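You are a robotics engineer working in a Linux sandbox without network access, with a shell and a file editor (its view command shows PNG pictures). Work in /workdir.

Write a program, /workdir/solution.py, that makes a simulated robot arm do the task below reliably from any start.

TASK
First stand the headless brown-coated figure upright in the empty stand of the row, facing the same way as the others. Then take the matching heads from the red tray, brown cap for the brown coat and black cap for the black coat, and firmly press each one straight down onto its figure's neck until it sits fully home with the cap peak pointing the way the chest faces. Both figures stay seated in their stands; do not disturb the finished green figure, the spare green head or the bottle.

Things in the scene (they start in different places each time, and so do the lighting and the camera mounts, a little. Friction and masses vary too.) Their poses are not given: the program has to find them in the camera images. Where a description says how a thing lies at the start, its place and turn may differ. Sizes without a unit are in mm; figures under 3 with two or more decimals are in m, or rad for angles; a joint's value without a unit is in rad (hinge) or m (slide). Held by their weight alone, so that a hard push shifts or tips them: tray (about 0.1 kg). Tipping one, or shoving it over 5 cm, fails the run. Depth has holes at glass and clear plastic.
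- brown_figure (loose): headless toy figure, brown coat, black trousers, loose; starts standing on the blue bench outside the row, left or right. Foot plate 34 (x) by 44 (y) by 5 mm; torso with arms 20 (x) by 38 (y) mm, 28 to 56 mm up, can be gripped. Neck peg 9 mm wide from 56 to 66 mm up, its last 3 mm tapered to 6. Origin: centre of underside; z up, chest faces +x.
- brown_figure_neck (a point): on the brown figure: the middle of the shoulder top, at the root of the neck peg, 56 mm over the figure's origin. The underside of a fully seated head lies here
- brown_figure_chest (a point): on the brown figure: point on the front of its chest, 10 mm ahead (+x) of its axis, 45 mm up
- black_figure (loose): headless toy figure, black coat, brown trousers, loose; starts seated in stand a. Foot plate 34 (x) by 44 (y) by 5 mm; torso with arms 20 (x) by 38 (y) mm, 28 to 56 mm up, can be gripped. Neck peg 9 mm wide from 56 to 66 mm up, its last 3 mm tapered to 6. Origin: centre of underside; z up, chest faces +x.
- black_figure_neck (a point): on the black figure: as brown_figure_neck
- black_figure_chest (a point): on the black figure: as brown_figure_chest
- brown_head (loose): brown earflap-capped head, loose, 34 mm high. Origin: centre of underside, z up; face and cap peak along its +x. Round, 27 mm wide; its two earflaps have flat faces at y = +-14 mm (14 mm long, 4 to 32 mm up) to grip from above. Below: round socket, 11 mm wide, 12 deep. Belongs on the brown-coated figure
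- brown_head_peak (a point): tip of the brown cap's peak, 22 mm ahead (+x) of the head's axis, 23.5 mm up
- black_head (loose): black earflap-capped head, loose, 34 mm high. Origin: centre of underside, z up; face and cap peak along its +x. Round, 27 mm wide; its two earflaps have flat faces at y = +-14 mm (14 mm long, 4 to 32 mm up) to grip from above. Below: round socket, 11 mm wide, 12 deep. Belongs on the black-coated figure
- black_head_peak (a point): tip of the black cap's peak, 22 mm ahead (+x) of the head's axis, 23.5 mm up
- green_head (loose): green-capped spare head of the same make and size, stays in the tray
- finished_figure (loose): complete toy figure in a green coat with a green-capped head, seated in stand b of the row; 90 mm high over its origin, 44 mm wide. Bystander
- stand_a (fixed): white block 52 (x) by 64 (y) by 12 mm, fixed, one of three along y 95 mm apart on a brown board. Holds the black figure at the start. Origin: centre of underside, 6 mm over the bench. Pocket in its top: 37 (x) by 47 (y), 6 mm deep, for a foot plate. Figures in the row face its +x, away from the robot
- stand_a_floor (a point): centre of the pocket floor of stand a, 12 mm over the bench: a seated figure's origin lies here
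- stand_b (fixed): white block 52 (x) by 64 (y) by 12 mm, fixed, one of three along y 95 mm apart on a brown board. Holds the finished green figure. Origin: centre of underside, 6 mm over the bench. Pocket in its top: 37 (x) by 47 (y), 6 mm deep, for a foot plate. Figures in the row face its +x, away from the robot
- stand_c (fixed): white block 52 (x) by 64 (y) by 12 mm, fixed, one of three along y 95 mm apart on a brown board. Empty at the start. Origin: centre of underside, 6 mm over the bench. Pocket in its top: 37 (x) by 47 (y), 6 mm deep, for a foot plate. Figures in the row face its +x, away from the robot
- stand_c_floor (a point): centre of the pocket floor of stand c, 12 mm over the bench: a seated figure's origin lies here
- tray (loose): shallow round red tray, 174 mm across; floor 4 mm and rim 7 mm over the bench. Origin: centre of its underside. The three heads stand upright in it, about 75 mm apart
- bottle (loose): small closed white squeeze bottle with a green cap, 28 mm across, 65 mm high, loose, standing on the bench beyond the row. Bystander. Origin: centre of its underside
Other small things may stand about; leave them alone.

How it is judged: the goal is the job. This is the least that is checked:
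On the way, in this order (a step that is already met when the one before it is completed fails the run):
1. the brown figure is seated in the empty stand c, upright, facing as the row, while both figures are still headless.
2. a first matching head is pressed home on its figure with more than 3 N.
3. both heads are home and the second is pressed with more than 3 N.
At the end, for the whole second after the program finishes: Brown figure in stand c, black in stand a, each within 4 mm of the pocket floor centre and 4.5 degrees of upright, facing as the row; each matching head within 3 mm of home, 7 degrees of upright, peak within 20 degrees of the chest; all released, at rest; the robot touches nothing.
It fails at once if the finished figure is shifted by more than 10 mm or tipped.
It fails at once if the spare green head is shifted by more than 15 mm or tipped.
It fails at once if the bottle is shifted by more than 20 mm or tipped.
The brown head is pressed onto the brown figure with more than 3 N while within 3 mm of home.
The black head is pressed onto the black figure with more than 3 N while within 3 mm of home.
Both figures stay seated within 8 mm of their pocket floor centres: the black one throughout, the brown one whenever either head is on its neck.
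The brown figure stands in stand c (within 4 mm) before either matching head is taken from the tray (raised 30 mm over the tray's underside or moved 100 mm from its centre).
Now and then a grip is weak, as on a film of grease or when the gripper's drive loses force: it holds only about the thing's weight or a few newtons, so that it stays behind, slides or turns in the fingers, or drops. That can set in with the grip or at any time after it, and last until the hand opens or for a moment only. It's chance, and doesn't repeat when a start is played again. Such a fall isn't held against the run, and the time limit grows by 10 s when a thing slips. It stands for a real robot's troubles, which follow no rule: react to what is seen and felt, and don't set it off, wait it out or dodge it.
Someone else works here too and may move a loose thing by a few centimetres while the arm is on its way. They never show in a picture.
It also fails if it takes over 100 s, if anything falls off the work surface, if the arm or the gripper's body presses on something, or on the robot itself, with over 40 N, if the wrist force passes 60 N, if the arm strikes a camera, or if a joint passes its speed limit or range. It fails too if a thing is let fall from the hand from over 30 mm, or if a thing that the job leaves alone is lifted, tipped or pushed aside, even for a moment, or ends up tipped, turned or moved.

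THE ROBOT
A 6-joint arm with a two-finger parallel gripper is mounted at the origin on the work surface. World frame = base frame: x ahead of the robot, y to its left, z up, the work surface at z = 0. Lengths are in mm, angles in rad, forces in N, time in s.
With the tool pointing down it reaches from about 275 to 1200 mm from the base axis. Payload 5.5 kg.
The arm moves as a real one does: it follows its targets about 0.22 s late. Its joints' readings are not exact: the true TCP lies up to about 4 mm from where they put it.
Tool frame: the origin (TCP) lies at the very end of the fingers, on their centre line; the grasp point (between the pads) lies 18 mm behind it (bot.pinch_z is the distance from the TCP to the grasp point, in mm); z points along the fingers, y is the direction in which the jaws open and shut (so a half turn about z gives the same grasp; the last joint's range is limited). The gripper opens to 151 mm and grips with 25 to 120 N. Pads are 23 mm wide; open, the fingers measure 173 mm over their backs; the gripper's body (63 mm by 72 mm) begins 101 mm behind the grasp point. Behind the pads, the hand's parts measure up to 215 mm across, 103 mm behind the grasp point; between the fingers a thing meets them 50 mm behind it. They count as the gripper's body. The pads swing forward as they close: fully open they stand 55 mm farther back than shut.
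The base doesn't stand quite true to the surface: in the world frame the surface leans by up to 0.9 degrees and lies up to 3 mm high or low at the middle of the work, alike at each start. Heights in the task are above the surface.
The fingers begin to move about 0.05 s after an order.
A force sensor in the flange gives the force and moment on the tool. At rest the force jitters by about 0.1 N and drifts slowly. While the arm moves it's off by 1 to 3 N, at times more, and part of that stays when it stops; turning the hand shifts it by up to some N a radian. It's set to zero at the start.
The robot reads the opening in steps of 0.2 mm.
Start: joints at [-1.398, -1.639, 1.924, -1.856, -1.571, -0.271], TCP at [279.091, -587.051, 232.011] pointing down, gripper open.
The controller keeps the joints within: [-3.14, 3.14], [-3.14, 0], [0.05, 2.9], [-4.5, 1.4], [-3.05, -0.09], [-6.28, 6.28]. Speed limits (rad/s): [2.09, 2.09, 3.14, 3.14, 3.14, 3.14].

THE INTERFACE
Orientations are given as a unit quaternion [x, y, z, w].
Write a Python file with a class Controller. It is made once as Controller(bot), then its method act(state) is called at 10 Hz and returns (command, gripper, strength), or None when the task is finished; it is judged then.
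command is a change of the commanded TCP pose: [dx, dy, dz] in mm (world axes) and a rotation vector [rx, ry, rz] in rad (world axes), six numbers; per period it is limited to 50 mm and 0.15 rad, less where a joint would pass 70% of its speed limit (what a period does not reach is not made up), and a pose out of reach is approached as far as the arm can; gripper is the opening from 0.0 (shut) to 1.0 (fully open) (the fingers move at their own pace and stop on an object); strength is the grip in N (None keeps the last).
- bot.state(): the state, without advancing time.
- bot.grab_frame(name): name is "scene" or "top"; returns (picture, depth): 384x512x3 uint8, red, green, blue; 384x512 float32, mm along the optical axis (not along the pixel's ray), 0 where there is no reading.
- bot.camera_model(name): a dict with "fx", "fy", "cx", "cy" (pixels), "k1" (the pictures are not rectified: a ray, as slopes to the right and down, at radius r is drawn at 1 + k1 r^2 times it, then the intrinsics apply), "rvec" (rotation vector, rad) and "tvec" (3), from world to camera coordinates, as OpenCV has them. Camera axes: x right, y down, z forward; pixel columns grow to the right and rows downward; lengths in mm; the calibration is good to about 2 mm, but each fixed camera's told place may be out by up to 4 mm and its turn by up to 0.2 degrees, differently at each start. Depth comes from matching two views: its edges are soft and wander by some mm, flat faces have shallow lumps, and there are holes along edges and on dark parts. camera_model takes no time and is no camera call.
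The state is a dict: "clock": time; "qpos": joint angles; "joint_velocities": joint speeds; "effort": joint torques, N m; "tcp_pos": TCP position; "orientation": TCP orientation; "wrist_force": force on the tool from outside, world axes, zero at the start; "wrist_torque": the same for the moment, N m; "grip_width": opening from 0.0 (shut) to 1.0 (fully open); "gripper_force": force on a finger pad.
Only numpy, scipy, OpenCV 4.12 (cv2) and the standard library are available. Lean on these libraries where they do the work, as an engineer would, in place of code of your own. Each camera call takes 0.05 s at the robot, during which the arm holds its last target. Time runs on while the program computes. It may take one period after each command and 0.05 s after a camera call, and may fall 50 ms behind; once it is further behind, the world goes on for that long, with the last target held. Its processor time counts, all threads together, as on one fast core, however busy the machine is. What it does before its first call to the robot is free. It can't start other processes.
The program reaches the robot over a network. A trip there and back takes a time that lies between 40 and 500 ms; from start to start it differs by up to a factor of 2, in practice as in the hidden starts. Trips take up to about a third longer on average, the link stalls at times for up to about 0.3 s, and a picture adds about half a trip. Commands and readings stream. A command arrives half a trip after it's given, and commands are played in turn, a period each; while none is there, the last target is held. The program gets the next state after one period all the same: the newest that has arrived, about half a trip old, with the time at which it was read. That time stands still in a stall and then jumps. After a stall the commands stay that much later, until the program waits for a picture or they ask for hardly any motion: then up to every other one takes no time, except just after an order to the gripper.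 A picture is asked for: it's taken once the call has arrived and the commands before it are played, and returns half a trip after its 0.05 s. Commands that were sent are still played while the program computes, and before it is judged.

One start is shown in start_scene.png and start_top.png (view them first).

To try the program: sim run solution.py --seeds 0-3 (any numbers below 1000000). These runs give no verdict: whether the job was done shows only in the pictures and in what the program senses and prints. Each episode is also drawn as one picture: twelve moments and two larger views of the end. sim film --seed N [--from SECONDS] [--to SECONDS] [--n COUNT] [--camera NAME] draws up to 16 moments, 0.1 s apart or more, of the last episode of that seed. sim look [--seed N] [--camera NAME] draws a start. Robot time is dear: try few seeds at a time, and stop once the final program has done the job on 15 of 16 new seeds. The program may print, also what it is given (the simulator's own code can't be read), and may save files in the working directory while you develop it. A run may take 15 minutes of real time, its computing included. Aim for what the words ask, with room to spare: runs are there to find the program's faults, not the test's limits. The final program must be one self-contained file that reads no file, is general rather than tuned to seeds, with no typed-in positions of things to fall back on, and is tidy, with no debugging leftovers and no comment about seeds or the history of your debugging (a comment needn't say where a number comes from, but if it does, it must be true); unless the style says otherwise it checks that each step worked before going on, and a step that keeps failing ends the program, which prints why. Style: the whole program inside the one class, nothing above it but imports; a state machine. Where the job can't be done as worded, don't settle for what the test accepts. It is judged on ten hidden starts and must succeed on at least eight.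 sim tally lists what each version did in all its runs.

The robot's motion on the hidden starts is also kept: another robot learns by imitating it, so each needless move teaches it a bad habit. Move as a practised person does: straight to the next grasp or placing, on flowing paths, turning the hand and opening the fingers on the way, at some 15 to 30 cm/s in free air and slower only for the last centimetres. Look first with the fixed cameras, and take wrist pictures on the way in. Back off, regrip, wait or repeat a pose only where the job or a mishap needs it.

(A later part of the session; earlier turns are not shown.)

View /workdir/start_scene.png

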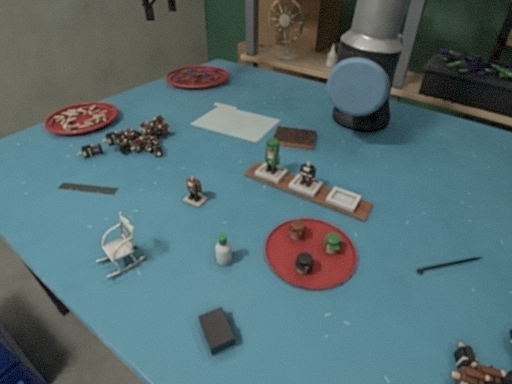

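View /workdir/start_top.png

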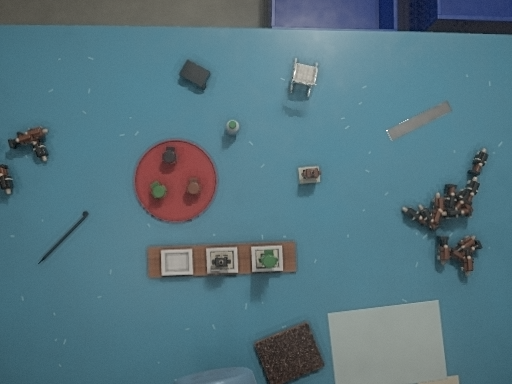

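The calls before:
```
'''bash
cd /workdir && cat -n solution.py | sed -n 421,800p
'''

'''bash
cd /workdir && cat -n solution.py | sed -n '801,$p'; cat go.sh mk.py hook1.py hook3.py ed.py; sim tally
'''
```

```text
   421	
   422	    def holding(self):
   423	        """Whether the thing is between the fingers; notes when the grip wavers, as it may then slip."""
   424	        self.job.slipped |= not 0.7 < self.now["gripper_force"] / self.STRENGTH < 1.17 + max(self.push(), 0) / 100
   425	        return abs(self.width() - self.job.width + 0.5) < 4
   426	
   427	    def lost(self):
   428	        self.report(f"lost the {self.job.name}")
   429	        return self.relocate
   430	
   431	    def push(self):
   432	        return self.now["wrist_force"][2] - self.rest_force
   433	
   434	    def close(self):
   435	        """Shut the fingers and wait until they have stopped on something."""
   436	        self.opening, since, last = 0.0, self.now["clock"], np.inf
   437	        while self.now["clock"] < since + 2.0:
   438	            yield
   439	            if self.now["gripper_force"] > 0.5 and abs(self.width() - last) < 1.0:
   440	                return
   441	            last = self.width()
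   442	
   443	    def feel_down(self, first, last, beyond=2.0, held=True):
   444	        """Lower the thing until it meets something, which is expected with its underside at one
   445	        of the heights `first` and `last`; tell whether it did.
   446	
   447	        The readings come late, so the force is bounded by how far the target may run ahead of
   448	        them, and that is least where contact is expected."""
   449	        job, free = self.job, True
   450	        since = self.now["clock"]
   451	        while (not held or self.holding()) and self.now["clock"] < since + 12:
   452	            z = self.hand()[2]
   453	            height = z - job.hang
   454	            if free:
   455	                self.rest_force = np.median(self.forces)
   456	                free = height > first + 3.5
   457	            if self.push() > self.TOUCH and z < self.target[2] + 5:
   458	                self.target[2] = z - 0.2
   459	                return True
   460	            if height < last - beyond:
   461	                break
   462	            expected = first if height > first - 0.55 else last
   463	            lead = 1.6 if held and (job.slipped or not job.is_head) else 2.8
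   464	            lowest = max(height - lead, min(expected, height) - 0.9) + job.hang
   465	            self.target[2] = np.clip(lowest, self.target[2] - 1.2, self.target[2])
   466	            yield
   467	        return False
   468	
   469	    # ------------------------------------------------------------------ motion
   470	
   471	    @staticmethod
   472	    def wrap(angle):
   473	        return (angle + np.pi) % (2 * np.pi) - np.pi
   474	
   475	    @staticmethod
   476	    def axis(yaw):
   477	        return np.array([np.cos(yaw), np.sin(yaw)])
   478	
   479	    @staticmethod
   480	    def apart(a, b):
   481	        return np.hypot(a[0] - b[0], a[1] - b[1])
   482	
   483	    @staticmethod
   484	    def turn(yaw, size=3):
   485	        matrix = np.eye(size)
   486	        matrix[:2, :2] = (np.cos(yaw), -np.sin(yaw)), (np.sin(yaw), np.cos(yaw))
   487	        return matrix
   488	
   489	    def hand(self):
   490	        """The fingertips' pose by the arm's readings."""
   491	        x, y, _ = self.bench_rot.T @ Rotation.from_quat(self.now["orientation"]).as_matrix()[:, 1]
   492	        yaw = self.target[3] + self.wrap(np.arctan2(x, -y) - self.target[3])
   493	        return np.r_[self.bench_rot.T @ (self.now["tcp_pos"] - self.bench_shift), yaw]
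   494	
   495	    def command(self):
   496	        """The step from the pose last sent to the target."""
   497	        pos = self.bench_rot @ self.target[:3] + self.bench_shift
   498	        rot = Rotation.from_matrix(self.bench_rot) * Rotation.from_euler("ZYX", (self.target[3], self.pitch, np.pi))
   499	        step = np.r_[pos - self.sent_pos, (rot * self.sent_rot.inv()).as_rotvec()]
   500	        self.sent_pos, self.sent_rot = pos, rot
   501	        return step
   502	
   503	    def wait(self, periods):
   504	        for _ in range(periods):
   505	            yield
   506	
   507	    def settle(self):
   508	        """Wait until the arm has all but caught up with its target."""
   509	        since = self.now["clock"]
   510	        while np.linalg.norm((self.hand() - self.target)[:3]) > 2.5 and self.now["clock"] < since + 1.5:
   511	            yield
   512	
   513	    def progress(self, t, duration):
   514	        """0 to 1 over `duration`, at a steady rate between smooth ramps."""
   515	        ramp = min(self.RAMP, duration / 2)
   516	        t = np.clip(t, 0, duration)
   517	
   518	        def ramped(s):
   519	            r = np.clip(s, 0, ramp)
   520	            return r / 2 - ramp / (2 * np.pi) * np.sin(np.pi * r / ramp) + np.maximum(s - ramp, 0)
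   521	
   522	        return (ramped(t) - ramped(t - (duration - ramp))) / (duration - ramp)
   523	
   524	    def duration(self, at_full_speed):
   525	        """How long a move takes with its ramps."""
   526	        if at_full_speed > self.RAMP:
   527	            return at_full_speed + self.RAMP
   528	        return max(2 * np.sqrt(at_full_speed * self.RAMP), self.PERIOD)
   529	
   530	    def follow(self, path):
   531	        for pose in path:
   532	            self.target = pose.copy()
   533	            yield
   534	
   535	    def slide(self, goal):
   536	        """A short straight move; any sideways part of it is over in the first half."""
   537	        start = self.target
   538	        total = self.duration(np.linalg.norm((goal - start)[:3]) / (0.7 * self.LIFT_SPEED))
   539	        t = np.linspace(0, total, int(np.ceil(total / self.PERIOD)) + 1)[1:]
   540	        early, whole = self.progress(t, 0.6 * total), self.progress(t, total)
   541	        yield from self.follow(start + np.c_[early, early, whole, early] * (goal - start))
   542	
   543	    def lean(self, goal, pitch):
   544	        """Tilt the hand about the fingertips' closing line while moving to `goal`."""
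   545	        start, tilt = self.target.copy(), self.pitch
   546	        total = self.duration(abs(pitch - tilt) / self.LEAN_RATE)
   547	        for share in self.progress(np.linspace(0, total, int(np.ceil(total / self.PERIOD)) + 1)[1:], total):
   548	            self.target, self.pitch = start + share * (goal - start), tilt + share * (pitch - tilt)
   549	            yield
   550	        yield from self.wait(2)
   551	
   552	    def travel(self, goal, hang=0.0):
   553	        """Move to `goal` on the lowest and roundest arch that clears everything on the bench. The
   554	        fingers also clear the place of the held thing, in case it stays behind."""
   555	        start = self.target
   556	        obstacles = self.obstacles(self.job.thing if hang else None)
   557	        if hang:
   558	            thing = self.job.thing
   559	            obstacles = np.r_[obstacles, [(*thing.pose[:2], thing.radius, thing.pose[2] + thing.height - hang - 12)]]
   560	        across = self.duration(max(self.apart(start, goal) / self.SPEED, abs(goal[3] - start[3]) / self.TURN_RATE))
   561	        for extra, delay in [(e, d) for e in range(0, 121, 15) for d in (0.3, 0.5, 0.7, 0.9)]:
   562	            peak = max(start[2], goal[2], hang + 45) + extra
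   563	            up, down = (self.duration((peak - end[2]) / self.LIFT_SPEED) for end in (start, goal))
   564	            total = max(delay * (up + down) + across, up + down)
   565	            t = np.linspace(0, total, 3 * int(np.ceil(total / self.PERIOD)) + 1)
   566	            path = start + np.outer(self.progress(t - delay * up, total - delay * (up + down)), goal - start)
   567	            path[:, 2] = start[2] + (peak - start[2]) * self.progress(t, up) \
   568	                - (peak - goal[2]) * self.progress(t - total + down, down)
   569	            sway = [self.apart(path.T, end) + 25 * np.abs(path[:, 3] - end[3]) for end in (start, goal)]
   570	            moving = path[np.minimum(*sway) > 3, :, None]
   571	            near = self.apart(moving.transpose(1, 0, 2), obstacles.T) < obstacles[:, 2] + self.HAND_RADIUS
   572	            if not (near & (moving[:, 2] - hang < obstacles[:, 3] + 15)).any():
   573	                break
   574	        yield from self.follow(path[3::3])
   575	
   576	    # ------------------------------------------------------------------ the arm's offset
   577	
   578	    def offset_rows(self, pose):
   579	        """How the arm's offset at a place follows from the estimate."""
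   580	        x, y = pose[:2] - self.WORK_CENTRE
   581	        return np.array([[1, 0, x, y, 0, 0, 0, 0], [0, 1, 0, 0, x, y, 0, 0]])
   582	
   583	    def held_rows(self, hand):
   584	        """The same for the held figure, which may sit off centre along the pads."""
   585	        return self.offset_rows(hand) + np.outer(self.axis(hand[3]), np.eye(8)[6])
   586	
   587	    def offset(self, pose):
   588	        return self.offset_rows(pose) @ self.estimate
   589	
   590	    def told(self, pose):
   591	        """What to tell the arm so that the fingertips really come to `pose`."""
   592	        return pose - np.r_[self.offset(pose), 0, 0]
   593	
   594	    def observe(self, row, value, noise):
   595	        """Kalman update of the estimate with one measurement."""
   596	        spread = row @ self.covariance @ row + noise ** 2
   597	        surprise = value - row @ self.estimate
   598	        self.report(f"   obs {value:.2f} surprise {surprise:.2f} sd {spread ** .5:.2f}")  #DBG
   599	        gain = self.covariance @ row / spread
   600	        self.estimate = self.estimate + gain * surprise
   601	        self.covariance = self.covariance - np.outer(gain, gain) * spread
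   602	
   603	    def forget(self, index, spread):
   604	        self.estimate[index] = self.covariance[index] = self.covariance[:, index] = 0
   605	        self.covariance[index, index] = spread ** 2
   606	
   607	    def sideways(self, pose):
   608	        """The level direction across the scene camera's view, as a direction for a fit."""
   609	        x, y = (self.cameras["scene"].pos - pose[:3])[:2]
   610	        return [0.7 * np.array([-y, x, 0, 0]) / np.hypot(x, y)]
   611	
   612	    def sight_fingers(self, shot):
   613	        """Measure the arm's offset across the scene camera's view, from the open fingers."""
   614	        lag = self.hand() - self.target
   615	        hand = self.hand() + lag  # the picture is a moment older than the readings
   616	        across = self.sideways(hand)[0] / 0.7
   617	        guess = hand + np.r_[self.offset(hand), 6, 0]
   618	        unsure = self.covariance[1, 1] > 9
   619	        starts = [guess + k * across for k in ((-5, 0, 5) if unsure else (0,))]
   620	        seen = self.fit(shot, self.pad_shape(self.width()), starts, self.sideways(hand) + self.RISE,
   621	                        backdrop=self.backdrop, below=25, rounds=4)[0]
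   622	        self.report(f"fingers {seen.pose - hand} {seen.cost:.2f} lag {lag}")  #DBG
   623	        self.observe(across[:2] @ self.offset_rows(hand), across @ (seen.pose - hand), 0.5 + abs(across @ lag))
   624	
   625	    def held_guess(self):
   626	        """Where the held thing should be, and the fingers as a shape beside it."""
   627	        job, hand = self.job, self.hand()
   628	        tips = hand + np.r_[self.offset(hand), 0, 0]
   629	        shift = job.shift if job.is_head else self.estimate[6]
   630	        return tips + np.r_[shift * self.axis(hand[3]), -job.hang, -job.turn], [(self.pad_shape(self.width()), tips)]
   631	
   632	    def sight_slip(self, shot):
   633	        """Measure how far the thing has slid down in the fingers."""
   634	        job, (guess, fingers) = self.job, self.held_guess()
   635	        seen = self.fit(shot, job.thing.parts, [guess - (0, 0, k, 0) for k in (0, 6, 12)], self.SLIDE + self.RISE,
   636	                        fingers + self.others(job.name), self.backdrop, rounds=4)[0]
   637	        self.report(f"slip {seen.pose - guess}")  #DBG
   638	        if seen.pose[2] < guess[2] - 3:
   639	            job.hang += guess[2] - seen.pose[2]
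   640	
   641	    def sight_plate(self, shot):
   642	        """Locate the held figure by its foot plate; an error in its height looks like one in range."""
   643	        job, hand, (guess, fingers) = self.job, self.hand(), self.held_guess()
   644	        across = self.sideways(guess)[0] / 0.7
   645	        toward = np.array([across[1], -across[0], 0, 0])
   646	        look = dict(around=fingers, backdrop=self.backdrop, below=8, heed=(1, 1, 1, 0.75))
   647	        seen = self.fit(shot, job.thing.parts, [guess + k * toward for k in (-5, 0, 5)], self.SLIDE, rounds=3, **look)
   648	        seen = self.fit(shot, job.thing.parts, seen[0].pose, self.SLIDE, **look)[0]
   649	        self.report(f"plate {seen.pose - guess} {seen.cost:.2f}")  #DBG
   650	        self.forget(7, 1.5 if job.slipped else 0.5)
   651	        ray = guess[:3] - shot.cam.pos
   652	        rows = self.held_rows(hand) - np.outer(ray[:2] / ray[2], np.eye(8)[7])
   653	        self.observe(across[:2] @ rows, across @ (seen.pose - hand), 0.45)
   654	        self.observe(toward[:2] @ rows, toward @ (seen.pose - hand) + 0.7, 0.6)  # the fit reads a little far
   655	
   656	    # ------------------------------------------------------------------ finding things
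   657	
   658	    def put(self, name, parts, pose, radius=0.0, height=0.0):
   659	        self.things[name] = SimpleNamespace(parts=parts, pose=pose, radius=radius, height=height)
   660	
   661	    def others(self, name):
   662	        return [(thing.parts, thing.pose) for key, thing in self.things.items() if key != name]
   663	
   664	    def blobs(self, shot, centre, radius, ceiling=130.0):
   665	        """Everything that rises over the stands' rims within `radius` of `centre`."""
   666	        points = self.cloud(shot).reshape(-1, 3)
   667	        inside = np.flatnonzero((points[:, 2] > 24) & (points[:, 2] < ceiling))
   668	        inside = inside[self.apart(points[inside].T, centre) < radius]
   669	        points, rgb = points[inside], shot.rgb.reshape(-1, 3)[inside]
   670	        cell = ((points[:, :2] - centre + radius) / 4).astype(int)
   671	        grid = np.zeros((int(radius / 2) + 2,) * 2, bool)
   672	        grid[cell[:, 0], cell[:, 1]] = True
   673	        labels = ndimage.label(grid, np.ones((3, 3)))[0][cell[:, 0], cell[:, 1]]
   674	        found = []
   675	        for label in np.flatnonzero(np.bincount(labels, minlength=1) >= 30):
   676	            p, colour = points[labels == label], rgb[labels == label]
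   677	            height = np.percentile(p[:, 2], 85)
   678	            top = p[:, 2] > height - 7
   679	            red, green, _ = np.median(colour[top], 0)
   680	            xy = p[top, :2].mean(0)
   681	            found.append(SimpleNamespace(xy=xy, height=height, redness=red - green, points=p,
   682	                                         radius=np.percentile(self.apart(p.T, xy), 97)))
   683	        return found
   684	
   685	    def find_row(self, shot, blobs):
   686	        """The board, its three stands and the figures in them. Returns what is missing, if anything."""
   687	        raised = cv2.medianBlur(self.cloud(shot)[..., 2].copy(), 5)
   688	        white = np.float32((shot.rgb.min(2) > 0.8 * shot.rgb.max(2)) & (raised > 8) & (raised < 26))
   689	        grid = np.dstack(np.meshgrid(*[np.arange(-440, 440, 4.0) + c for c in self.WORK_CENTRE], indexing="ij"))
   690	        pixels = self.project(shot.cam, np.dstack([grid, np.full(grid.shape[:2], self.POCKET_RIM)]))
   691	        plan = cv2.remap(white, np.float32(pixels), None, cv2.INTER_LINEAR)
   692	        offsets = np.dstack(np.meshgrid(*[np.arange(-148, 149, 4.0)] * 2, indexing="ij"))
   693	        best = (0,)
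   694	        for yaw in np.radians(np.arange(-30, 31, 3)):
   695	            x, y = np.abs(offsets @ self.turn(yaw, 2)).transpose(2, 0, 1)
   696	            y = np.minimum(y, np.abs(y - 95))
   697	            block = (x < 26) & (y < 32)
   698	            kernel = 1.0 * (block & ((x > 14) | (y > 20))) - 0.5 * (~block & (x < 40) & (y < 48))
   699	            _, score, _, (col, row) = cv2.minMaxLoc(cv2.filter2D(plan, -1, kernel) / kernel.clip(0).sum())
   700	            best = max(best, (score, *grid[row, col], 0, yaw))
   701	        if best[0] < 0.4:
   702	            return "the row of stands"
   703	        board = np.array(best[1:])
   704	        places = [board + np.r_[k * self.axis(board[3] + np.pi / 2), 0, 0] for k in (-95, 0, 95)]
   705	        heights = [max([b.height for b in blobs if self.apart(b.xy, place) < 25], default=0) for place in places]
   706	        if not (min(heights) == 0 and 55 < np.median(heights) < 85 < max(heights)):
   707	            return "one empty stand, one headless figure and one finished figure in the row"
   708	        board = self.fit(shot, self.board_shape(), board, self.SLIDE + [(0, 0, 0, 0.005)],
   709	                         [(self.stand_shape(), place) for place in places])[0].pose
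   710	        self.put("board", self.board_shape(), board)
   711	        for coat, index in zip(("brown", "black", "green"), np.argsort(heights)):
   712	            pose, floor = np.r_[places[index][:3], board[3]], (0, 0, self.POCKET_FLOOR, 0)
   713	            figure = [(self.figure_shape(coat), pose + floor)] if heights[index] else []
   714	            pose = self.fit(shot, self.stand_shape(), pose, self.SLIDE, self.others(None) + figure, rounds=7)[0].pose
   715	            self.put(coat + " stand", self.stand_shape(), pose, 36, self.POCKET_RIM)
   716	            if figure:
   717	                self.put(coat + " figure", self.figure_shape(coat), pose + floor, 20, 66)
   718	        green, black = self.things["green figure"], self.things["black figure"]
   719	        self.put("finished head", self.head_shape("green"), green.pose + (0, 0, 56, 0), 20, 34)
   720	        seen = self.fit(shot, black.parts, black.pose, self.SLIDE, self.others("black figure"), rounds=3)[0]
   721	        black.pose = black.pose + np.clip(0.5 * (seen.pose - black.pose), -1.5, 1.5)
   722	        return None
   723	
   724	    def find_heads(self, shot, blobs):
   725	        """The tray and the heads that stand in it. Returns what is missing, if anything."""
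   726	        red = np.uint8(shot.rgb @ self.TO_YCC[1] > 12)
   727	        heads = [blob for blob in blobs if 30 < blob.height < 47 and blob.radius < 27]
   728	        for outline in cv2.findContours(red, cv2.RETR_EXTERNAL, cv2.CHAIN_APPROX_NONE)[0]:
   729	            rays = shot.cam.rays[outline[:, 0, 1], outline[:, 0, 0]] @ shot.cam.rot
   730	            rim = shot.cam.pos[:2] + rays[:, :2] * (6 - shot.cam.pos[2]) / rays[:, 2:]
   731	            centre, radius = cv2.minEnclosingCircle(np.float32(rim))
   732	            if abs(radius - 87) < 10 and any(self.apart(blob.xy, centre) < 80 for blob in heads):
   733	                break
   734	        else:
   735	            return "the red tray"
   736	        self.put("tray", self.tray_shape(), self.fit(shot, self.tray_shape(), np.r_[centre, 0, 0], self.SLIDE,
   737	                                                     rounds=3)[0].pose)
   738	        heads = sorted((blob for blob in heads if self.apart(blob.xy, centre) < 80), key=lambda blob: blob.redness)
   739	        if len(heads) != 3:
   740	            return "three heads in the tray"
   741	        for cap, blob in zip(("green", "black", "brown"), heads):
   742	            parts = self.head_shape(cap)
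   743	            self.put(cap + " head", parts, self.locate_head(shot, parts, blob.xy, self.TRAY_FLOOR), 20, 34)
   744	        return None
   745	
   746	    def locate_head(self, shot, parts, xy, floor):
   747	        """The peak is told from depth alone, as a shadow can pass for it; the cap's edge then
   748	        gives the place."""
   749	        free = self.SLIDE + [(0, 0, 0, 0.1)]
   750	        around = [(thing.parts, thing.pose) for thing in self.things.values() if thing.height < 30]
   751	        starts = [np.r_[xy, floor, yaw] for yaw in np.arange(6) * np.pi / 3]
   752	        pose = self.fit(shot, parts, starts, free, around, rounds=3, heed=(0, 0, 0, 1.5))[0].pose
   753	        return self.fit(shot, parts, pose, free, around, heed=(1.5, 0.3, 0.3, 1))[0].pose
   754	
   755	    def find_figure(self, shot, blobs):
   756	        """The loose brown figure, but for which side is its chest. Returns what is missing, if anything."""
   757	        parts, best = self.figure_shape("brown"), None
   758	        for blob in blobs:
   759	            in_row = any(self.apart(blob.xy, thing.pose) < 25 for thing in self.things.values() if thing.height)
   760	            if 48 < blob.height < 66 and blob.radius < 28 and not in_row:
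   761	                x, y = np.linalg.eigh(np.cov(blob.points[:, :2].T))[1][:, 0]
   762	                seen = self.fit(shot, parts, np.r_[blob.xy, 0, np.arctan2(y, x)], self.SLIDE + self.TURN,
   763	                                self.others("brown figure"), rounds=8)[0]
   764	                if best is None or seen.cost < best.cost:
   765	                    best = seen
   766	        if best is None:
   767	            return "the brown figure standing on the bench"
   768	        self.put("brown figure", parts, best.pose, 24, 66)
   769	        return None
   770	
   771	    def badge_contrast(self, shot, pose):
   772	        """How much brighter than the coat the place of the chest's pale badge is."""
   773	        def brightness(ys, zs):
   774	            pixels = self.project(shot.cam, self.placed(np.array([(10, y, z) for y in ys for z in zs]), pose))
   775	            return ndimage.map_coordinates(shot.rgb[..., 1], pixels[:, ::-1].T, order=1).mean()
   776	
   777	        return max(brightness((-4, 0, 4), (z - 1, z + 1)) for z in (46, 48, 50)) - brightness((-7, 0, 7), (38, 40))
   778	
   779	    def tell_facing(self, scene, top=None, leaning=0.0):
   780	        """Turn the brown figure's pose the right way round: by the badge if a broad side shows to
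   781	        the scene camera, and by the side to which the toes stick out. `leaning` is the evidence
   782	        so far that the chest is on the camera's side."""
   783	        figure, half = self.things["brown figure"], np.array([0, 0, 0, np.pi])
   784	        view = (scene.cam.pos - figure.pose[:3])[:2]
   785	        squareness = view @ self.axis(figure.pose[3]) / np.linalg.norm(view)
   786	        pose = figure.pose + half * (squareness < 0)
   787	        parts = self.figure_shape("brown")
   788	        parts[0].layer = 0  # the plate counts as ground here, so that a shadow on it is no toe
   789	        evidence = leaning
   790	        if abs(squareness) > 0.55:
   791	            evidence += np.clip((self.badge_contrast(scene, pose) - 16) / 30, -0.4, 0.4)
   792	        for shot, weight, below in ((scene, 1.0, 20), (top, 0.5, np.inf)):
   793	            if shot is not None and abs(evidence) < 0.4:
   794	                first, second = self.fit(shot, parts, [pose, pose + half], self.SLIDE, below=below, rounds=3)
   795	                evidence += weight * (second.cost - first.cost) * np.cos(first.pose[3] - pose[3])
   796	        self.report(f"facing {squareness:.2f} {evidence:.2f}")  #DBG
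   797	        figure.pose = pose + half * (evidence < 0)
   798	
   799	    def register(self, scene, blobs):
   800	        """Shift and turn the scene camera until it sees the things where the top camera does."""
```

```text
   801	        cam, theirs = scene.cam, self.blobs(scene, self.WORK_CENTRE, 450)
   802	        gaps = np.array([b.xy - a.xy for a in blobs for b in theirs if self.apart(a.xy, b.xy) < 20])
   803	        view = cam.pos[:2] - self.WORK_CENTRE
   804	        near_side = 3.5 * view / np.linalg.norm(view)  # a slanted view sees only the near side of a thing
   805	        cam.pos = cam.pos - np.r_[np.median(gaps, 0) - near_side, 0]
   806	        names = "brown stand", "black stand", "green stand", "brown figure", "tray"
   807	        here = np.array([self.things[name].pose[:2] for name in names])
   808	        gaps = np.array([self.fit(scene, self.things[name].parts, self.things[name].pose, self.SLIDE,
   809	                                  self.others(name), rounds=6)[0].pose[:2] for name in names]) - here
   810	        middle = here.mean(0)
   811	        swirl = (here - middle) @ ((0, 1), (-1, 0))
   812	        design = np.c_[np.tile(np.eye(2), (len(names), 1)), swirl.ravel()]
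   813	        weight = np.ones(len(design))
   814	        for _ in range(4):
   815	            solution = np.linalg.solve(design.T * weight @ design + np.diag([0, 0, 150 ** 2]),
   816	                                       design.T * weight @ gaps.ravel())
   817	            weight = 1 / (1 + (gaps.ravel() - design @ solution) ** 2)
   818	        self.report(f"register {solution} {gaps.ravel() - design @ solution}")  #DBG
   819	        back = self.turn(-solution[2])
   820	        cam.pos = back @ (cam.pos - np.r_[middle + solution[:2], 0]) + np.r_[middle, 0]
   821	        cam.rot = cam.rot @ back.T
   822	
   823	    def points_near(self, shot, pose, radius, low, high):
   824	        points = self.cloud(shot).reshape(-1, 3)
   825	        points = points[(points[:, 2] > low) & (points[:, 2] < high)]
   826	        return points[self.apart(points.T, pose) < radius]
   827	
   828	    def looks_seated(self, shot, in_hand=False):
   829	        """Whether the thing is down in its seat, rather than on the pocket's rim, on the peg's tip
   830	        or elsewhere."""
   831	        job, seat = self.job, self.seat()
   832	        if job.is_head:
   833	            cap = self.points_near(shot, seat, 9, self.PEG_TIP + 8, self.PEG_TIP + 42)[:, 2]
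   834	            self.report(f"cap {len(cap)} {np.percentile(cap, [25, 50, 75]) if len(cap) else 0}")  #DBG
   835	            return len(cap) > 4 and abs(np.percentile(cap, 60) - job.home - job.thing.height) < 4.5
   836	        if len(self.points_near(shot, seat, 24, job.home + 40, job.home + 70)) < 40:
   837	            return False
   838	        around = self.others(job.name) + (self.held_guess()[1] if in_hand else [])
   839	        pose = seat if in_hand else job.thing.pose
   840	        seen = self.fit(shot, job.thing.parts, [pose, pose + (0, 0, 6, 0)], self.sideways(pose) + self.RISE, around,
   841	                        below=12 if in_hand else np.inf, rounds=3)[0].pose - pose
   842	        self.report(f"seated? {seen}")  #DBG
   843	        return np.hypot(*seen[:2]) < 4 and -6 < seen[2] < 2.5
   844	
   845	    def track(self, shot):
   846	        """Where the thing is now: its surface as last seen is slid over the bench until it matches
   847	        the picture. None if it matches nowhere near."""
   848	        job, before, cam = self.job, self.job.last_seen, shot.cam
   849	        points = self.cloud(before)
   850	        above = points[..., 2] - job.seen_at[2]
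   851	        on_thing = (above > 8) & (above < job.thing.height + 4) \
   852	            & (self.apart(points.transpose(2, 0, 1), job.seen_at) < job.thing.radius + 4)
   853	        if on_thing.sum() < 40:
   854	            return job.seen_at[:2]
   855	        some = np.s_[::1 + on_thing.sum() // 250]
   856	        points, colours = points[on_thing][some], before.rgb[on_thing][some]
   857	
   858	        def mismatch(shifts):
   859	            moved = points + np.c_[shifts, np.zeros(len(shifts))][:, None]
   860	            pixels = np.float32(self.project(cam, moved))
   861	            depth = cv2.remap(shot.depth, pixels, None, cv2.INTER_NEAREST)
   862	            gap = depth - (moved - cam.pos) @ cam.rot[2]
   863	            rgb = cv2.remap(shot.rgb, pixels, None, cv2.INTER_LINEAR)
   864	            gain = np.clip(rgb.sum((1, 2)) / colours.sum(), 0.6, 1.4)[:, None, None]
   865	            cost = np.minimum((gap / 8) ** 2, 1) + np.minimum(((rgb / gain - colours) ** 2).mean(2) / 20 ** 2, 1)
   866	            return np.where(gap < -20, 0.9, cost).mean(1)
   867	
   868	        def best_of(centre, span, step):
   869	            axis = np.arange(-span, span + step / 2, step)
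   870	            shifts = centre + np.dstack(np.meshgrid(axis, axis)).reshape(-1, 2)
   871	            costs = mismatch(shifts)
   872	            return shifts[costs.argmin()], costs.min()
   873	
   874	        shift, cost = best_of(job.thing.pose[:2] - job.seen_at[:2], 3, 0.5)
   875	        if cost > 0.6:
   876	            shift, cost = best_of(best_of(np.zeros(2), 48, 4)[0], 4, 0.5)
   877	        self.report(f"track {shift} {cost:.2f} {len(points)}")  #DBG
   878	        if cost > 0.8:
   879	            return None
   880	        return job.seen_at[:2] + shift * (np.linalg.norm(shift) > 2)
   881	
   882	    # ------------------------------------------------------------------ things that have fallen
   883	
   884	    def find_loose(self, top, scene):
   885	        """Find the thing wherever it has come to rest, and how it lies. None if it is not seen."""
   886	        job, thing = self.job, self.job.thing
   887	        points = self.cloud(top)
   888	        height, plan = cv2.medianBlur(points[..., 2].copy(), 3), points.transpose(2, 0, 1)
   889	        first = self.cloud(self.first_top)
   890	        arm = cv2.dilate(np.uint8(height > 115), np.ones((7, 7), np.uint8))
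   891	        known = cv2.dilate(np.uint8(cv2.medianBlur(first[..., 2].copy(), 3) > 9), np.ones((5, 5), np.uint8))
   892	        near_work = np.min([self.apart(plan, place) for place in self.first_places], 0) < 40
   893	        new = (height > 13) & (arm == 0) & ((known == 0) | near_work | (height > first[..., 2] + 14))
   894	        for other in self.things.values():
   895	            if other.height and other is not thing:
   896	                new &= (self.apart(plan, other.pose) > other.radius + 8) | (height > other.pose[2] + other.height + 8)
   897	        labels, count = ndimage.label(cv2.morphologyEx(np.uint8(new), cv2.MORPH_OPEN, np.ones((3, 3), np.uint8)))
   898	        sizes = np.bincount(labels[self.apart(plan, self.WORK_CENTRE) < 480], minlength=2)[1:]
   899	        if sizes.max() < 60:
   900	            return None
   901	        points = points[(labels == 1 + sizes.argmax()) & (top.depth > 0)]
   902	        points = points[points[:, 2] > np.percentile(points[:, 2], 20)]
   903	        xy = points[:, :2].mean(0)
   904	        floor = self.floor_at(xy)
   905	
   906	        around, options = self.others(job.name), []
   907	        field = self.disc(26 if job.is_head else 48, 0, 0, self.BLUE, 0)
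   908	        field.faces = field.faces[1:2]  # draws nothing, but gives all options the same pixels
   909	        for tilt in self.rests():
   910	            parts, grip = self.lying(thing.parts, tilt, job.grip_at)
   911	            starts = [np.r_[xy, floor, yaw] for yaw in np.arange(6) * np.pi / 3]
   912	            free = self.SLIDE + [(0, 0, 0, 0.1)]
   913	            seen = self.fit(top, parts + [field], starts, free, around, rounds=3)[0]
   914	            seen = self.fit(top, parts + [field], seen.pose, free, around, rounds=4)[0]
   915	            cost = seen.cost + 0.5 * self.fit(scene, parts + [field], seen.pose, self.SLIDE, around, rounds=2)[0].cost
   916	            options.append((cost, tilt, grip, seen.pose))
   917	            self.report(f"rest {tilt.as_rotvec(degrees=True)} {seen.pose} {seen.cost:.2f} {cost:.2f}")  #DBG
   918	        _, tilt, grip, pose = min(options, key=lambda option: option[0])
   919	        thing.pose = pose
   920	        up = tilt.apply((0, 0, 1))
   921	        if up[2] > 0.9:
   922	            if job.is_head:
   923	                thing.pose = self.locate_head(top, thing.parts, pose[:2], floor)
   924	            return SimpleNamespace(tipped=False)
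   925	        if up[2] < -0.9:
   926	            rising, steps = tilt.apply((1, 0, 0)), [(np.pi / 2, 13.5), (np.pi / 2, job.grip_at)]
   927	        else:
   928	            rising, steps = up, [(np.arccos(up[2]), job.grip_at)]
   929	        grip = np.r_[self.placed(grip, thing.pose), pose[3] + np.arctan2(rising[1], rising[0])]
   930	        return SimpleNamespace(tipped=True, floor=floor, grip=grip, steps=steps)
   931	
   932	    def floor_at(self, xy):
   933	        """The height of what a loose thing at `xy` rests on."""
   934	        def within(name, x, y):
   935	            pose = self.things[name].pose
   936	            return (np.abs((xy - pose[:2]) @ self.turn(pose[3], 2)) < (x, y)).all()
   937	
   938	        if not self.job.is_head and within("brown stand", 8, 8):
   939	            return self.POCKET_FLOOR
   940	        if any(within(coat + " stand", 26, 32) for coat in ("brown", "black", "green")):
   941	            return self.POCKET_RIM
   942	        if within("board", 33, 156):
   943	            return 6.0
   944	        return self.TRAY_FLOOR if self.apart(xy, self.things["tray"].pose) < 87 else 0.0
   945	
   946	    def rests(self):
   947	        """The ways in which the thing can come to rest: upright, or rolled about its own axis and
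   948	        tipped over; a head also on its cap."""
   949	        if self.job.is_head:
   950	            lying = (0, -90), (55, -90), (-55, -90), (90, -90), (-90, -90), (180, -70), (0, 180)
   951	        else:
   952	            lying = (0, -98), (180, -98), (90, -93), (-90, -93)
   953	        return [Rotation.from_euler("zy", angles, degrees=True) for angles in ((0, 0), *lying)]
   954	
   955	    def lying(self, parts, tilt, grip_at):
   956	        """A shape tilted and laid on z = 0 about its middle, and where its grip point then is."""
   957	        middle = tilt.apply((0, 0, self.job.thing.height / 2))
   958	        middle[2] = min(tilt.apply(part.corners)[:, 2].min() for part in parts)
   959	        if tilt.magnitude() == 0:
   960	            return parts, np.array([0, 0, grip_at])
   961	        laid = []
   962	        for part in parts:
   963	            corners = tilt.apply(part.corners) - middle
   964	            laid.append(SimpleNamespace(corners=corners, colour=1.2 * part.colour, layer=4 + corners[:, 2].mean(),
   965	                                        faces=[(face, 1 + i) for i, (face, _) in enumerate(part.faces)]))
   966	        return laid, tilt.apply((0, 0, grip_at)) - middle
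   967	
   968	    def bare_spot(self, near):
   969	        """The nearest bare place on the bench with room for the hand to lean to either side."""
   970	        points, rgb = self.cloud(self.first_top)[::3, ::3], self.first_top.rgb[::3, ::3]
   971	        taken = points[(rgb[..., 2] < rgb[..., 0]) & (points[..., 2] > -10)]
   972	        tall = self.obstacles(self.job.thing)
   973	        spots = np.dstack(np.meshgrid(np.arange(-80, 181, 20), np.arange(-300, 301, 20))).reshape(-1, 2)
   974	        for spot in sorted(spots + self.WORK_CENTRE, key=lambda s: self.apart(s, near)):
   975	            out, sideways = np.abs((tall[:, :2] - spot) @ self.turn(np.arctan2(spot[1], spot[0]), 2)).T
   976	            if self.apart(taken.T, spot).min() > 70 and not ((out < 100) & (sideways < tall[:, 3] + 80)).any():
   977	                return spot
   978	        return None
   979	
   980	    # ------------------------------------------------------------------ cameras
   981	
   982	    def make_camera(self, name):
   983	        m = self.bot.camera_model(name)
   984	        rot = cv2.Rodrigues(np.asarray(m["rvec"], float))[0]
   985	        focal, centre = np.array([m["fx"], m["fy"]]), np.array([m["cx"], m["cy"]])
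   986	        drawn = (np.dstack(np.meshgrid(np.arange(512), np.arange(384))) - centre) / focal
   987	        slope = drawn
   988	        for _ in range(6):
   989	            slope = drawn / (1 + m["k1"] * (slope ** 2).sum(2, keepdims=True))
   990	        rays = np.dstack([slope, np.ones((384, 512))]).astype(np.float32)
   991	        return SimpleNamespace(name=name, rot=rot, pos=-rot.T @ m["tvec"], focal=focal,
   992	                               centre=centre, k1=m["k1"], rays=rays)
   993	
   994	    @staticmethod
   995	    def project(cam, points):
   996	        p = (points - cam.pos) @ cam.rot.T
   997	        slope = p[..., :2] / p[..., 2:]
   998	        return slope * (1 + cam.k1 * (slope ** 2).sum(-1, keepdims=True)) * cam.focal + cam.centre
   999	
  1000	    @staticmethod
  1001	    def cloud(shot):
  1002	        """The point behind every pixel; pixels without depth are put far below the bench."""
  1003	        cam = shot.cam
  1004	        points = cv2.transform(cam.rays * shot.depth[..., None], np.c_[cam.rot.T, cam.pos])
  1005	        points[shot.depth <= 0] = (0, 0, -1000)
  1006	        return points
  1007	
  1008	    def look(self, name):
  1009	        picture, depth = self.bot.grab_frame(name)
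  1010	        self.now = self.bot.state()
  1011	        return SimpleNamespace(cam=self.cameras[name], rgb=np.float32(picture), depth=np.float32(depth))
  1012	
  1013	    def level(self, shot):
  1014	        """Put the camera into a frame whose z = 0 is the blue bench; return the bench's plane."""
  1015	        points, rgb = self.cloud(shot)[::2, ::2], shot.rgb[::2, ::2]
  1016	        blue = (rgb[..., 2] > 1.15 * rgb[..., 0]) & (np.abs(points[..., 2]) < 25)
  1017	        near = np.linalg.norm(points[..., :2] - self.WORK_CENTRE, axis=2) < 330
  1018	        p = points[blue & near].astype(float)
  1019	        design = np.c_[p[:, :2] - self.WORK_CENTRE, np.ones(len(p))]
  1020	        keep = np.ones(len(p), bool)
  1021	        for _ in range(4):
  1022	            plane = np.linalg.lstsq(design[keep], p[keep, 2], rcond=None)[0]
  1023	            error = np.abs(p[:, 2] - design @ plane)
  1024	            keep = error < 3.5 * np.median(error)
  1025	        rot, shift = self.bench_pose(plane)
  1026	        shot.cam.rot, shot.cam.pos = shot.cam.rot @ rot, rot.T @ (shot.cam.pos - shift)
  1027	        return plane
  1028	
  1029	    def bench_pose(self, plane):
  1030	        """The bench frame in the world, from the bench's two slopes and its height."""
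  1031	        rot = Rotation.from_rotvec([plane[1], -plane[0], 0]).as_matrix()
  1032	        return rot, np.r_[self.WORK_CENTRE, plane[2]] - rot @ np.r_[self.WORK_CENTRE, 0]
  1033	
  1034	    # ------------------------------------------------------------------ shapes
  1035	
  1036	    @staticmethod
  1037	    def prism(outline, z0, z1, colour, layer, sides=1):
  1038	        """An upright convex solid. Higher layers are drawn over lower ones; `sides` neighbouring
< truncated lines 239-277 >
... 1077	        return [pocket, block]
  1078	
  1079	    def board_shape(self):
  1080	        return [self.box(-33, 33, -156, 156, 0, 6, self.WOOD, 0)]
  1081	
  1082	    def tray_shape(self):
  1083	        return [self.disc(86, 0, 6, self.RED, 0, corners=48)]
  1084	
  1085	    def pad_shape(self, opening):
  1086	        return [self.box(-11.5, 11.5, y - 5.5, y + 5.5, 0, 45, self.PAD, 6)
  1087	                for y in (-opening / 2 - 5.5, opening / 2 + 5.5)]
  1088	
  1089	    # ------------------------------------------------------------------ fitting shapes to pictures
  1090	
  1091	    def fit(self, shot, parts, starts, free, around=(), backdrop=None, below=np.inf, rounds=5, heed=(1, 1, 1, 1)):
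  1092	        """Find a shape's pose (x, y, z, yaw) by drawing it and comparing with the picture.
  1093	
  1094	        Each of `starts` is refined along the directions `free`, with the colours of the faces
  1095	        solved for at every step; the results come back best first. `around` lists other shapes,
  1096	        as (parts, pose), and `backdrop` is an earlier shot of what lies behind. Only the shape
  1097	        up to the height `below` is compared."""
  1098	        cam, fine, margin = shot.cam, 4, 8
  1099	        starts, free = np.atleast_2d(starts).astype(float), np.array(free, float)
  1100	        mask = np.zeros((384, 512), np.uint8)
  1101	        for start in starts:
  1102	            for part in parts:
  1103	                corners = self.placed(np.minimum(part.corners, (np.inf, np.inf, below)), start)
  1104	                hull = cv2.convexHull(np.int32(self.project(cam, corners) * 16))
  1105	                cv2.fillConvexPoly(mask, hull, 1, shift=4)
  1106	        u, v, w, h = np.add(cv2.boundingRect(mask), (-margin, -margin, 2 * margin, 2 * margin))
  1107	        if min(u, v) < 0 or u + w > 512 or v + h > 384:
  1108	            return [SimpleNamespace(pose=start, cost=np.inf) for start in starts]
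  1109	        window = np.s_[v:v + h, u:u + w]
  1110	        distance = cv2.distanceTransform(1 - mask[window], cv2.DIST_L2, 3)
  1111	        used = (distance <= 3.5) & (cv2.erode(mask[window], np.ones((31, 31), np.uint8)) == 0)
  1112	        picture = self.channels(shot, window)
  1113	        target = picture[used].T
  1114	        trust = np.ones_like(target) * (heed / self.NOISE[cam.name])[:, None]
  1115	        trust[3] *= shot.depth[window][used] > 0
  1116	        background, texture = np.r_[self.TO_YCC @ self.BLUE, 0], 0
  1117	        if backdrop is not None:
  1118	            behind, rim = self.channels(backdrop, window), distance > 5
  1119	            behind[..., :3] *= np.median(picture[rim, 0] / (behind[rim, 0] + 1))
  1120	            background = behind[used].mean(0)
  1121	            texture = (behind[used] - background).T
  1122	        cells = np.arange(h * fine)[:, None] // fine * w + np.arange(w * fine) // fine
  1123	        own = np.concatenate([part.corners for part in parts])
  1124	
  1125	        def in_window(corners):
  1126	            return self.project(cam, corners) - (u, v)
  1127	
  1128	        def in_sight(corners):
  1129	            pixels = in_window(corners)
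  1130	            return (pixels.max(0) > 0).all() and (pixels.min(0) < (w, h)).all()
  1131	
  1132	        def blur(image, channel):
  1133	            sigma = self.BLUR[cam.name][channel]
  1134	            return cv2.GaussianBlur(image, (2 * round(2.5 * sigma) + 1,) * 2, sigma)[used]
  1135	
  1136	        others = [(part, self.placed(part.corners, pose)) for group, pose in around for part in group]
  1137	        others = [(part, corners) for part, corners in others if in_sight(corners)]
  1138	        fixed = np.concatenate([corners for _, corners in others] + [np.empty((0, 3))])
  1139	        reach = blur(used * 1.0, 1)
  1140	
  1141	        def refine(pose):
  1142	            faces, nominal, ground = self.visible_faces(
  1143	                cam, [(part, self.placed(part.corners, pose)) for part in parts] + others)
  1144	            count = len(nominal)
  1145	            nominal[0] = background
  1146	            shading = nominal * (0.35, 0.35, 0.35, 0)
  1147	            stiffness = np.zeros((count, 4, count, 4))
  1148	            stiffness[range(count), :, range(count)] = np.linalg.inv(
  1149	                shading[:, :, None] * shading[:, None, :] + np.diag(self.FACE_SPREAD ** 2))
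  1150	            stiffness = stiffness.reshape(4 * count, -1)
  1151	
  1152	            def coverage(q):
  1153	                pixels = (in_window(np.r_[self.placed(own, q), fixed]) + 0.5) * fine - 0.5
  1154	                pixels = np.int32(np.round(pixels * 16))
  1155	                canvas = np.zeros(cells.shape, np.uint8)
  1156	                for face, label in faces:
  1157	                    cv2.fillConvexPoly(canvas, pixels[face], label, shift=4)
  1158	                share = np.bincount((cells * count + canvas).ravel(), minlength=h * w * count)
  1159	                return share.reshape(h, w, count).astype(np.float32) / fine ** 2
  1160	
  1161	            def draw(cover, colours):
  1162	                image, bare = cover @ np.float32(colours), cover[..., 0].copy()
  1163	                return np.array([blur(image[..., c].copy(), c) for c in range(4)]) \
  1164	                    + np.array([blur(bare, c) for c in range(4)]) * texture
  1165	
  1166	            def recolour(error):
  1167	                pull = (weighted @ error[:, :, None])[..., 0].T.ravel()
  1168	                return linalg.cho_solve(factor, pull, check_finite=False).reshape(count, 4)
  1169	
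  1170	            weight = trust ** 2
  1171	            for step in range(rounds + 1):
  1172	                cover = coverage(pose)
  1173	                share = np.array([blur(cover, c) for c in (0, 1, 3)], float)[[0, 1, 1, 2]]
  1174	                weighted = share.transpose(0, 2, 1) * weight[:, None]
  1175	                normal = stiffness.copy()
  1176	                for c in range(4):
  1177	                    normal[c::4, c::4] += weighted[c] @ share[c]
  1178	                factor = linalg.cho_factor(normal, check_finite=False)
  1179	                tint = recolour(target - draw(cover, nominal))
  1180	                drawn = draw(cover, nominal + tint)
  1181	                error = target - drawn
  1182	                # Ground that is darker than drawn is taken to lie in shadow: its brightness then
  1183	                # counts for little, and the colour that it loses along with it is allowed for.
  1184	                shaded = share[0] @ ground * (error[0] < 0)
  1185	                lit = (share[0] * ground) @ (nominal + tint)
  1186	                lost = np.zeros((h, w, 2))
  1187	                lost[used] = (shaded * error[0] / (lit[:, 0] + 5))[:, None] * lit[:, 1:3]
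  1188	                error[1:3] -= blur(lost, 1).T / reach
  1189	                scale = trust * (1 - np.outer((0.75, 0, 0, 0), shaded))
  1190	                size = (error * scale) ** 2
  1191	                weight = scale ** 2 / (1 + size / 2)
  1192	                if step == rounds:
  1193	                    break
  1194	                changes = np.array([draw(coverage(pose + d), nominal + tint) - drawn for d in free])
  1195	                slopes = np.array([(d - (share @ recolour(d).T[:, :, None])[..., 0]).ravel() for d in changes])
  1196	                changes = changes.reshape(len(free), -1) * weight.ravel()
  1197	                move = np.linalg.solve(changes @ slopes.T + 1e-3 * np.eye(len(free)), changes @ error.ravel())
  1198	                pose = pose + np.clip(1.5 * move, -4, 4) @ free
  1199	            cost = 2 * np.log1p(size / 2).sum() + tint.ravel() @ stiffness @ tint.ravel()
  1200	            im = picture * 0.5; im[used] = drawn.T; back = np.linalg.inv(self.TO_YCC).T  #DBG
  1201	            return SimpleNamespace(pose=pose, cost=cost / used.sum(), pic=(picture[..., :3] @ back, im[..., :3] @ back))
  1202	
  1203	        return sorted(map(refine, starts), key=lambda result: result.cost)
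  1204	
  1205	    def channels(self, shot, window):
  1206	        """Brightness, two colour differences and height over the bench, for part of a shot."""
  1207	        cam, depth = shot.cam, shot.depth[window]
  1208	        height = (cam.rays[window] @ cam.rot[:, 2] * depth + cam.pos[2]) * (depth > 0)
  1209	        return np.dstack([shot.rgb[window] @ self.TO_YCC.T, height])
  1210	
  1211	    def placed(self, corners, pose):
  1212	        return corners @ self.turn(pose[3]).T + pose[:3]
  1213	
  1214	    def visible_faces(self, cam, solids):
  1215	        """The faces turned to the camera in drawing order, as (corner numbers, label); each label's
  1216	        nominal colour and height; and which labels are ground. Label 0 is the background."""
  1217	        faces, looks, ground, first = [], [np.zeros(4)], [1.0], 0
  1218	        for part, corners in solids:
  1219	            rank = part.layer, -np.linalg.norm(corners.mean(0)[:2] - cam.pos[:2])
  1220	            a, b, c = corners[[face[:3] for face, _ in part.faces]].transpose(1, 0, 2)
  1221	            facing = (np.cross(b - a, c - b) * (cam.pos - a)).sum(1) > 0
  1222	            labels = {}
  1223	            for (face, group), seen in zip(part.faces, facing):
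  1224	                if seen and group not in labels:
  1225	                    labels[group] = len(looks)
  1226	                    looks.append([*self.TO_YCC @ part.colour * (0.7 if group else 1), corners[face, 2].mean()])
  1227	                    ground.append(float(part.layer == 0))
  1228	                if seen:
  1229	                    faces.append((rank, face + first, labels[group]))
  1230	            first += len(corners)
  1231	        faces.sort(key=lambda face: face[0])
  1232	        return [face[1:] for face in faces], np.array(looks), np.array(ground)
python3 mk.py $2; sim run dev.py --seeds $1 > o.txt; cat o.txt >> all.txt; grep -v KEY o.txt
python3 - <<'F'
import re,os
for s,k in re.findall(r"seed (\d+): [^\n]*\n(?:(?!\nseed ).)*?KEY (\d+)",open("o.txt").read(),re.S):
    if os.path.exists(f"data/r_{k}.pkl"): os.rename(f"data/r_{k}.pkl",f"data/run{s}.pkl")
F
# builds the logging variant used for development runs
import sys
s=open("solution.py").read().replace("class Controller:","class Base:")
s+='''

import pickle, time
class Controller(Base):
    def __init__(s,bot):
        np.set_printoptions(precision=2,suppress=True,linewidth=200)
        s.L=dict(log=[],shots=[],fits=[],models={n:bot.camera_model(n) for n in("top","scene")}); s.name_="survey"; super().__init__(bot)
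        s.key=int(abs(s.L["models"]["top"]["tvec"][1])*1000); print("KEY",s.key)
    def enter(s,st):
        s.name_=st.__name__ if st else None; super().enter(st)
    def look(s,n):
        r=super().look(n); s.L["shots"].append((s.name_,s.job and s.job.name,n,np.uint8(r.rgb),r.depth,s.now)); return r
    def fit(s,shot,parts,starts,free,*a,**k):
        r=super().fit(shot,parts,starts,free,*a,**k)
        s.L["fits"].append((s.name_,s.job and s.job.name,len(s.L["shots"])-1,shot.cam.rot,shot.cam.pos,getattr(r[0],"pic",None),(parts,starts,free,[x if not hasattr(x,"rgb") else "backdrop" for x in a],{q:(x if not hasattr(x,"rgb") else "backdrop") for q,x in k.items()}),r[0].pose)); return r
    def act(s,st):
        try: r=super().act(st)
        except Exception:
            import traceback; print(traceback.format_exc()); r=None
        s.L["log"].append((s.name_,s.job and s.job.name,st,s.target.copy(),s.opening,s.hand()))
        if r is None or 99.3<st['clock']<99.42 or st['wrist_force'][2]>45: pickle.dump(s.L,open("/workdir/data/r_%d.pkl"%s.key,"wb"))
        return r
'''
if len(sys.argv)>1: s+=open(sys.argv[1]).read()
open("dev.py","w").write(s)

Dev=Controller
class Controller(Dev):
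    def sight_plate(s,shot):
        s.L["plate"]=(s.hand(),s.target.copy(),s.job.hang,s.estimate.copy(),len(s.L["shots"])-1,s.held_guess()); Base.sight_plate(s,shot); s.L["est"]=s.estimate.copy(); s.L["pred"]=s.held_rows(s.hand())@s.estimate
    def release(s):
        s.target[2]=s.hand()[2]+0.3; yield from s.wait(4); s.L["rel"]=s.hand(); s.L["job"]=(s.job.hang,s.job.turn)
        return (yield from Base.release(s))
    def check(s):
        yield from s.travel(np.r_[430,min(s.target[1]-130,-130),170,s.target[3]]); yield from s.wait(2)
        top=s.look("top"); t=s.job.thing
        p=s.fit(top,t.parts,s.seat(),s.SLIDE+s.TURN,s.others("brown figure"),rounds=8)[0].pose
        s.L.update(truth=p,things=s.things,bench=(s.bench_rot,s.bench_shift),cams={n:(c.rot,c.pos) for n,c in s.cameras.items()})
        print("truth",p-s.seat(),"offset",(p-s.L["rel"])[:2],"pred",s.L["pred"],"lag",s.L["plate"][0]-s.L["plate"][1])

Dev=Controller
class Controller(Dev):
    dropped=False
    def carry(s):
        if not s.dropped and s.job.is_head==HEAD:
            s.dropped=True
            for _ in s.travel(s.over_seat(s.job.hover),s.job.hang):
                if s.apart(s.target,s.job.picked_at)>25+s.key%50: s.opening=s.job.width+6
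                if s.opening>0 and s.width()>s.job.width+3: return s.lost()
                yield
        return (yield from Base.carry(s))
    def choose(s):
        if s.dropped: s.jobs=[]
        return (yield from Base.choose(s))
HEAD=False
s=open("solution.py").read()
def between(a,b,new):
    global s
    i=s.index(a);j=s.index(b,i);s=s[:i]+new+s[j:]
def rep(a,b):
    global s
    assert a in s,a
    s=s.replace(a,b)
def save(): open("solution.py","w").write(s)
version 1, cap.py: 6 runs, on seeds 0-5; peak wrist force 0 N, highest fall 0 mm, largest shift of a thing to be left alone 0 mm
version 2, ex.py: 1 runs, on seeds 0; peak wrist force 17 N, highest fall 0 mm, largest shift of a thing to be left alone 0 mm
version 3, cap.py: 18 runs, on seeds 6-23; peak wrist force 0 N, highest fall 0 mm, largest shift of a thing to be left alone 0 mm
version 4, dev.py: 3 runs, on seeds 0-2; peak wrist force 33 N, highest fall 0 mm, largest shift of a thing to be left alone 1 mm
version 5, dev.py: 8 runs, on seeds 3-10; peak wrist force 47 N, highest fall 0 mm, largest shift of a thing to be left alone 0 mm
version 6, dev.py: 4 runs, on seeds 2-5; peak wrist force 32 N, highest fall 0 mm, largest shift of a thing to be left alone 0 mm
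version 7, dev.py: 4 runs, on seeds 11-14; peak wrist force 64 N, highest fall 48 mm, largest shift of a thing to be left alone 1 mm
version 8, dev.py: 8 runs, on seeds 15-22; peak wrist force 60 N, highest fall 0 mm, largest shift of a thing to be left alone 0 mm
version 9, dev.py: 4 runs, on seeds 15-18; peak wrist force 23 N, highest fall 53 mm, largest shift of a thing to be left alone 0 mm
version 10, dev.py: 2 runs, on seeds 11-12; peak wrist force 28 N, highest fall 40 mm, largest shift of a thing to be left alone 0 mm
The program as it stands hasn't run.
```

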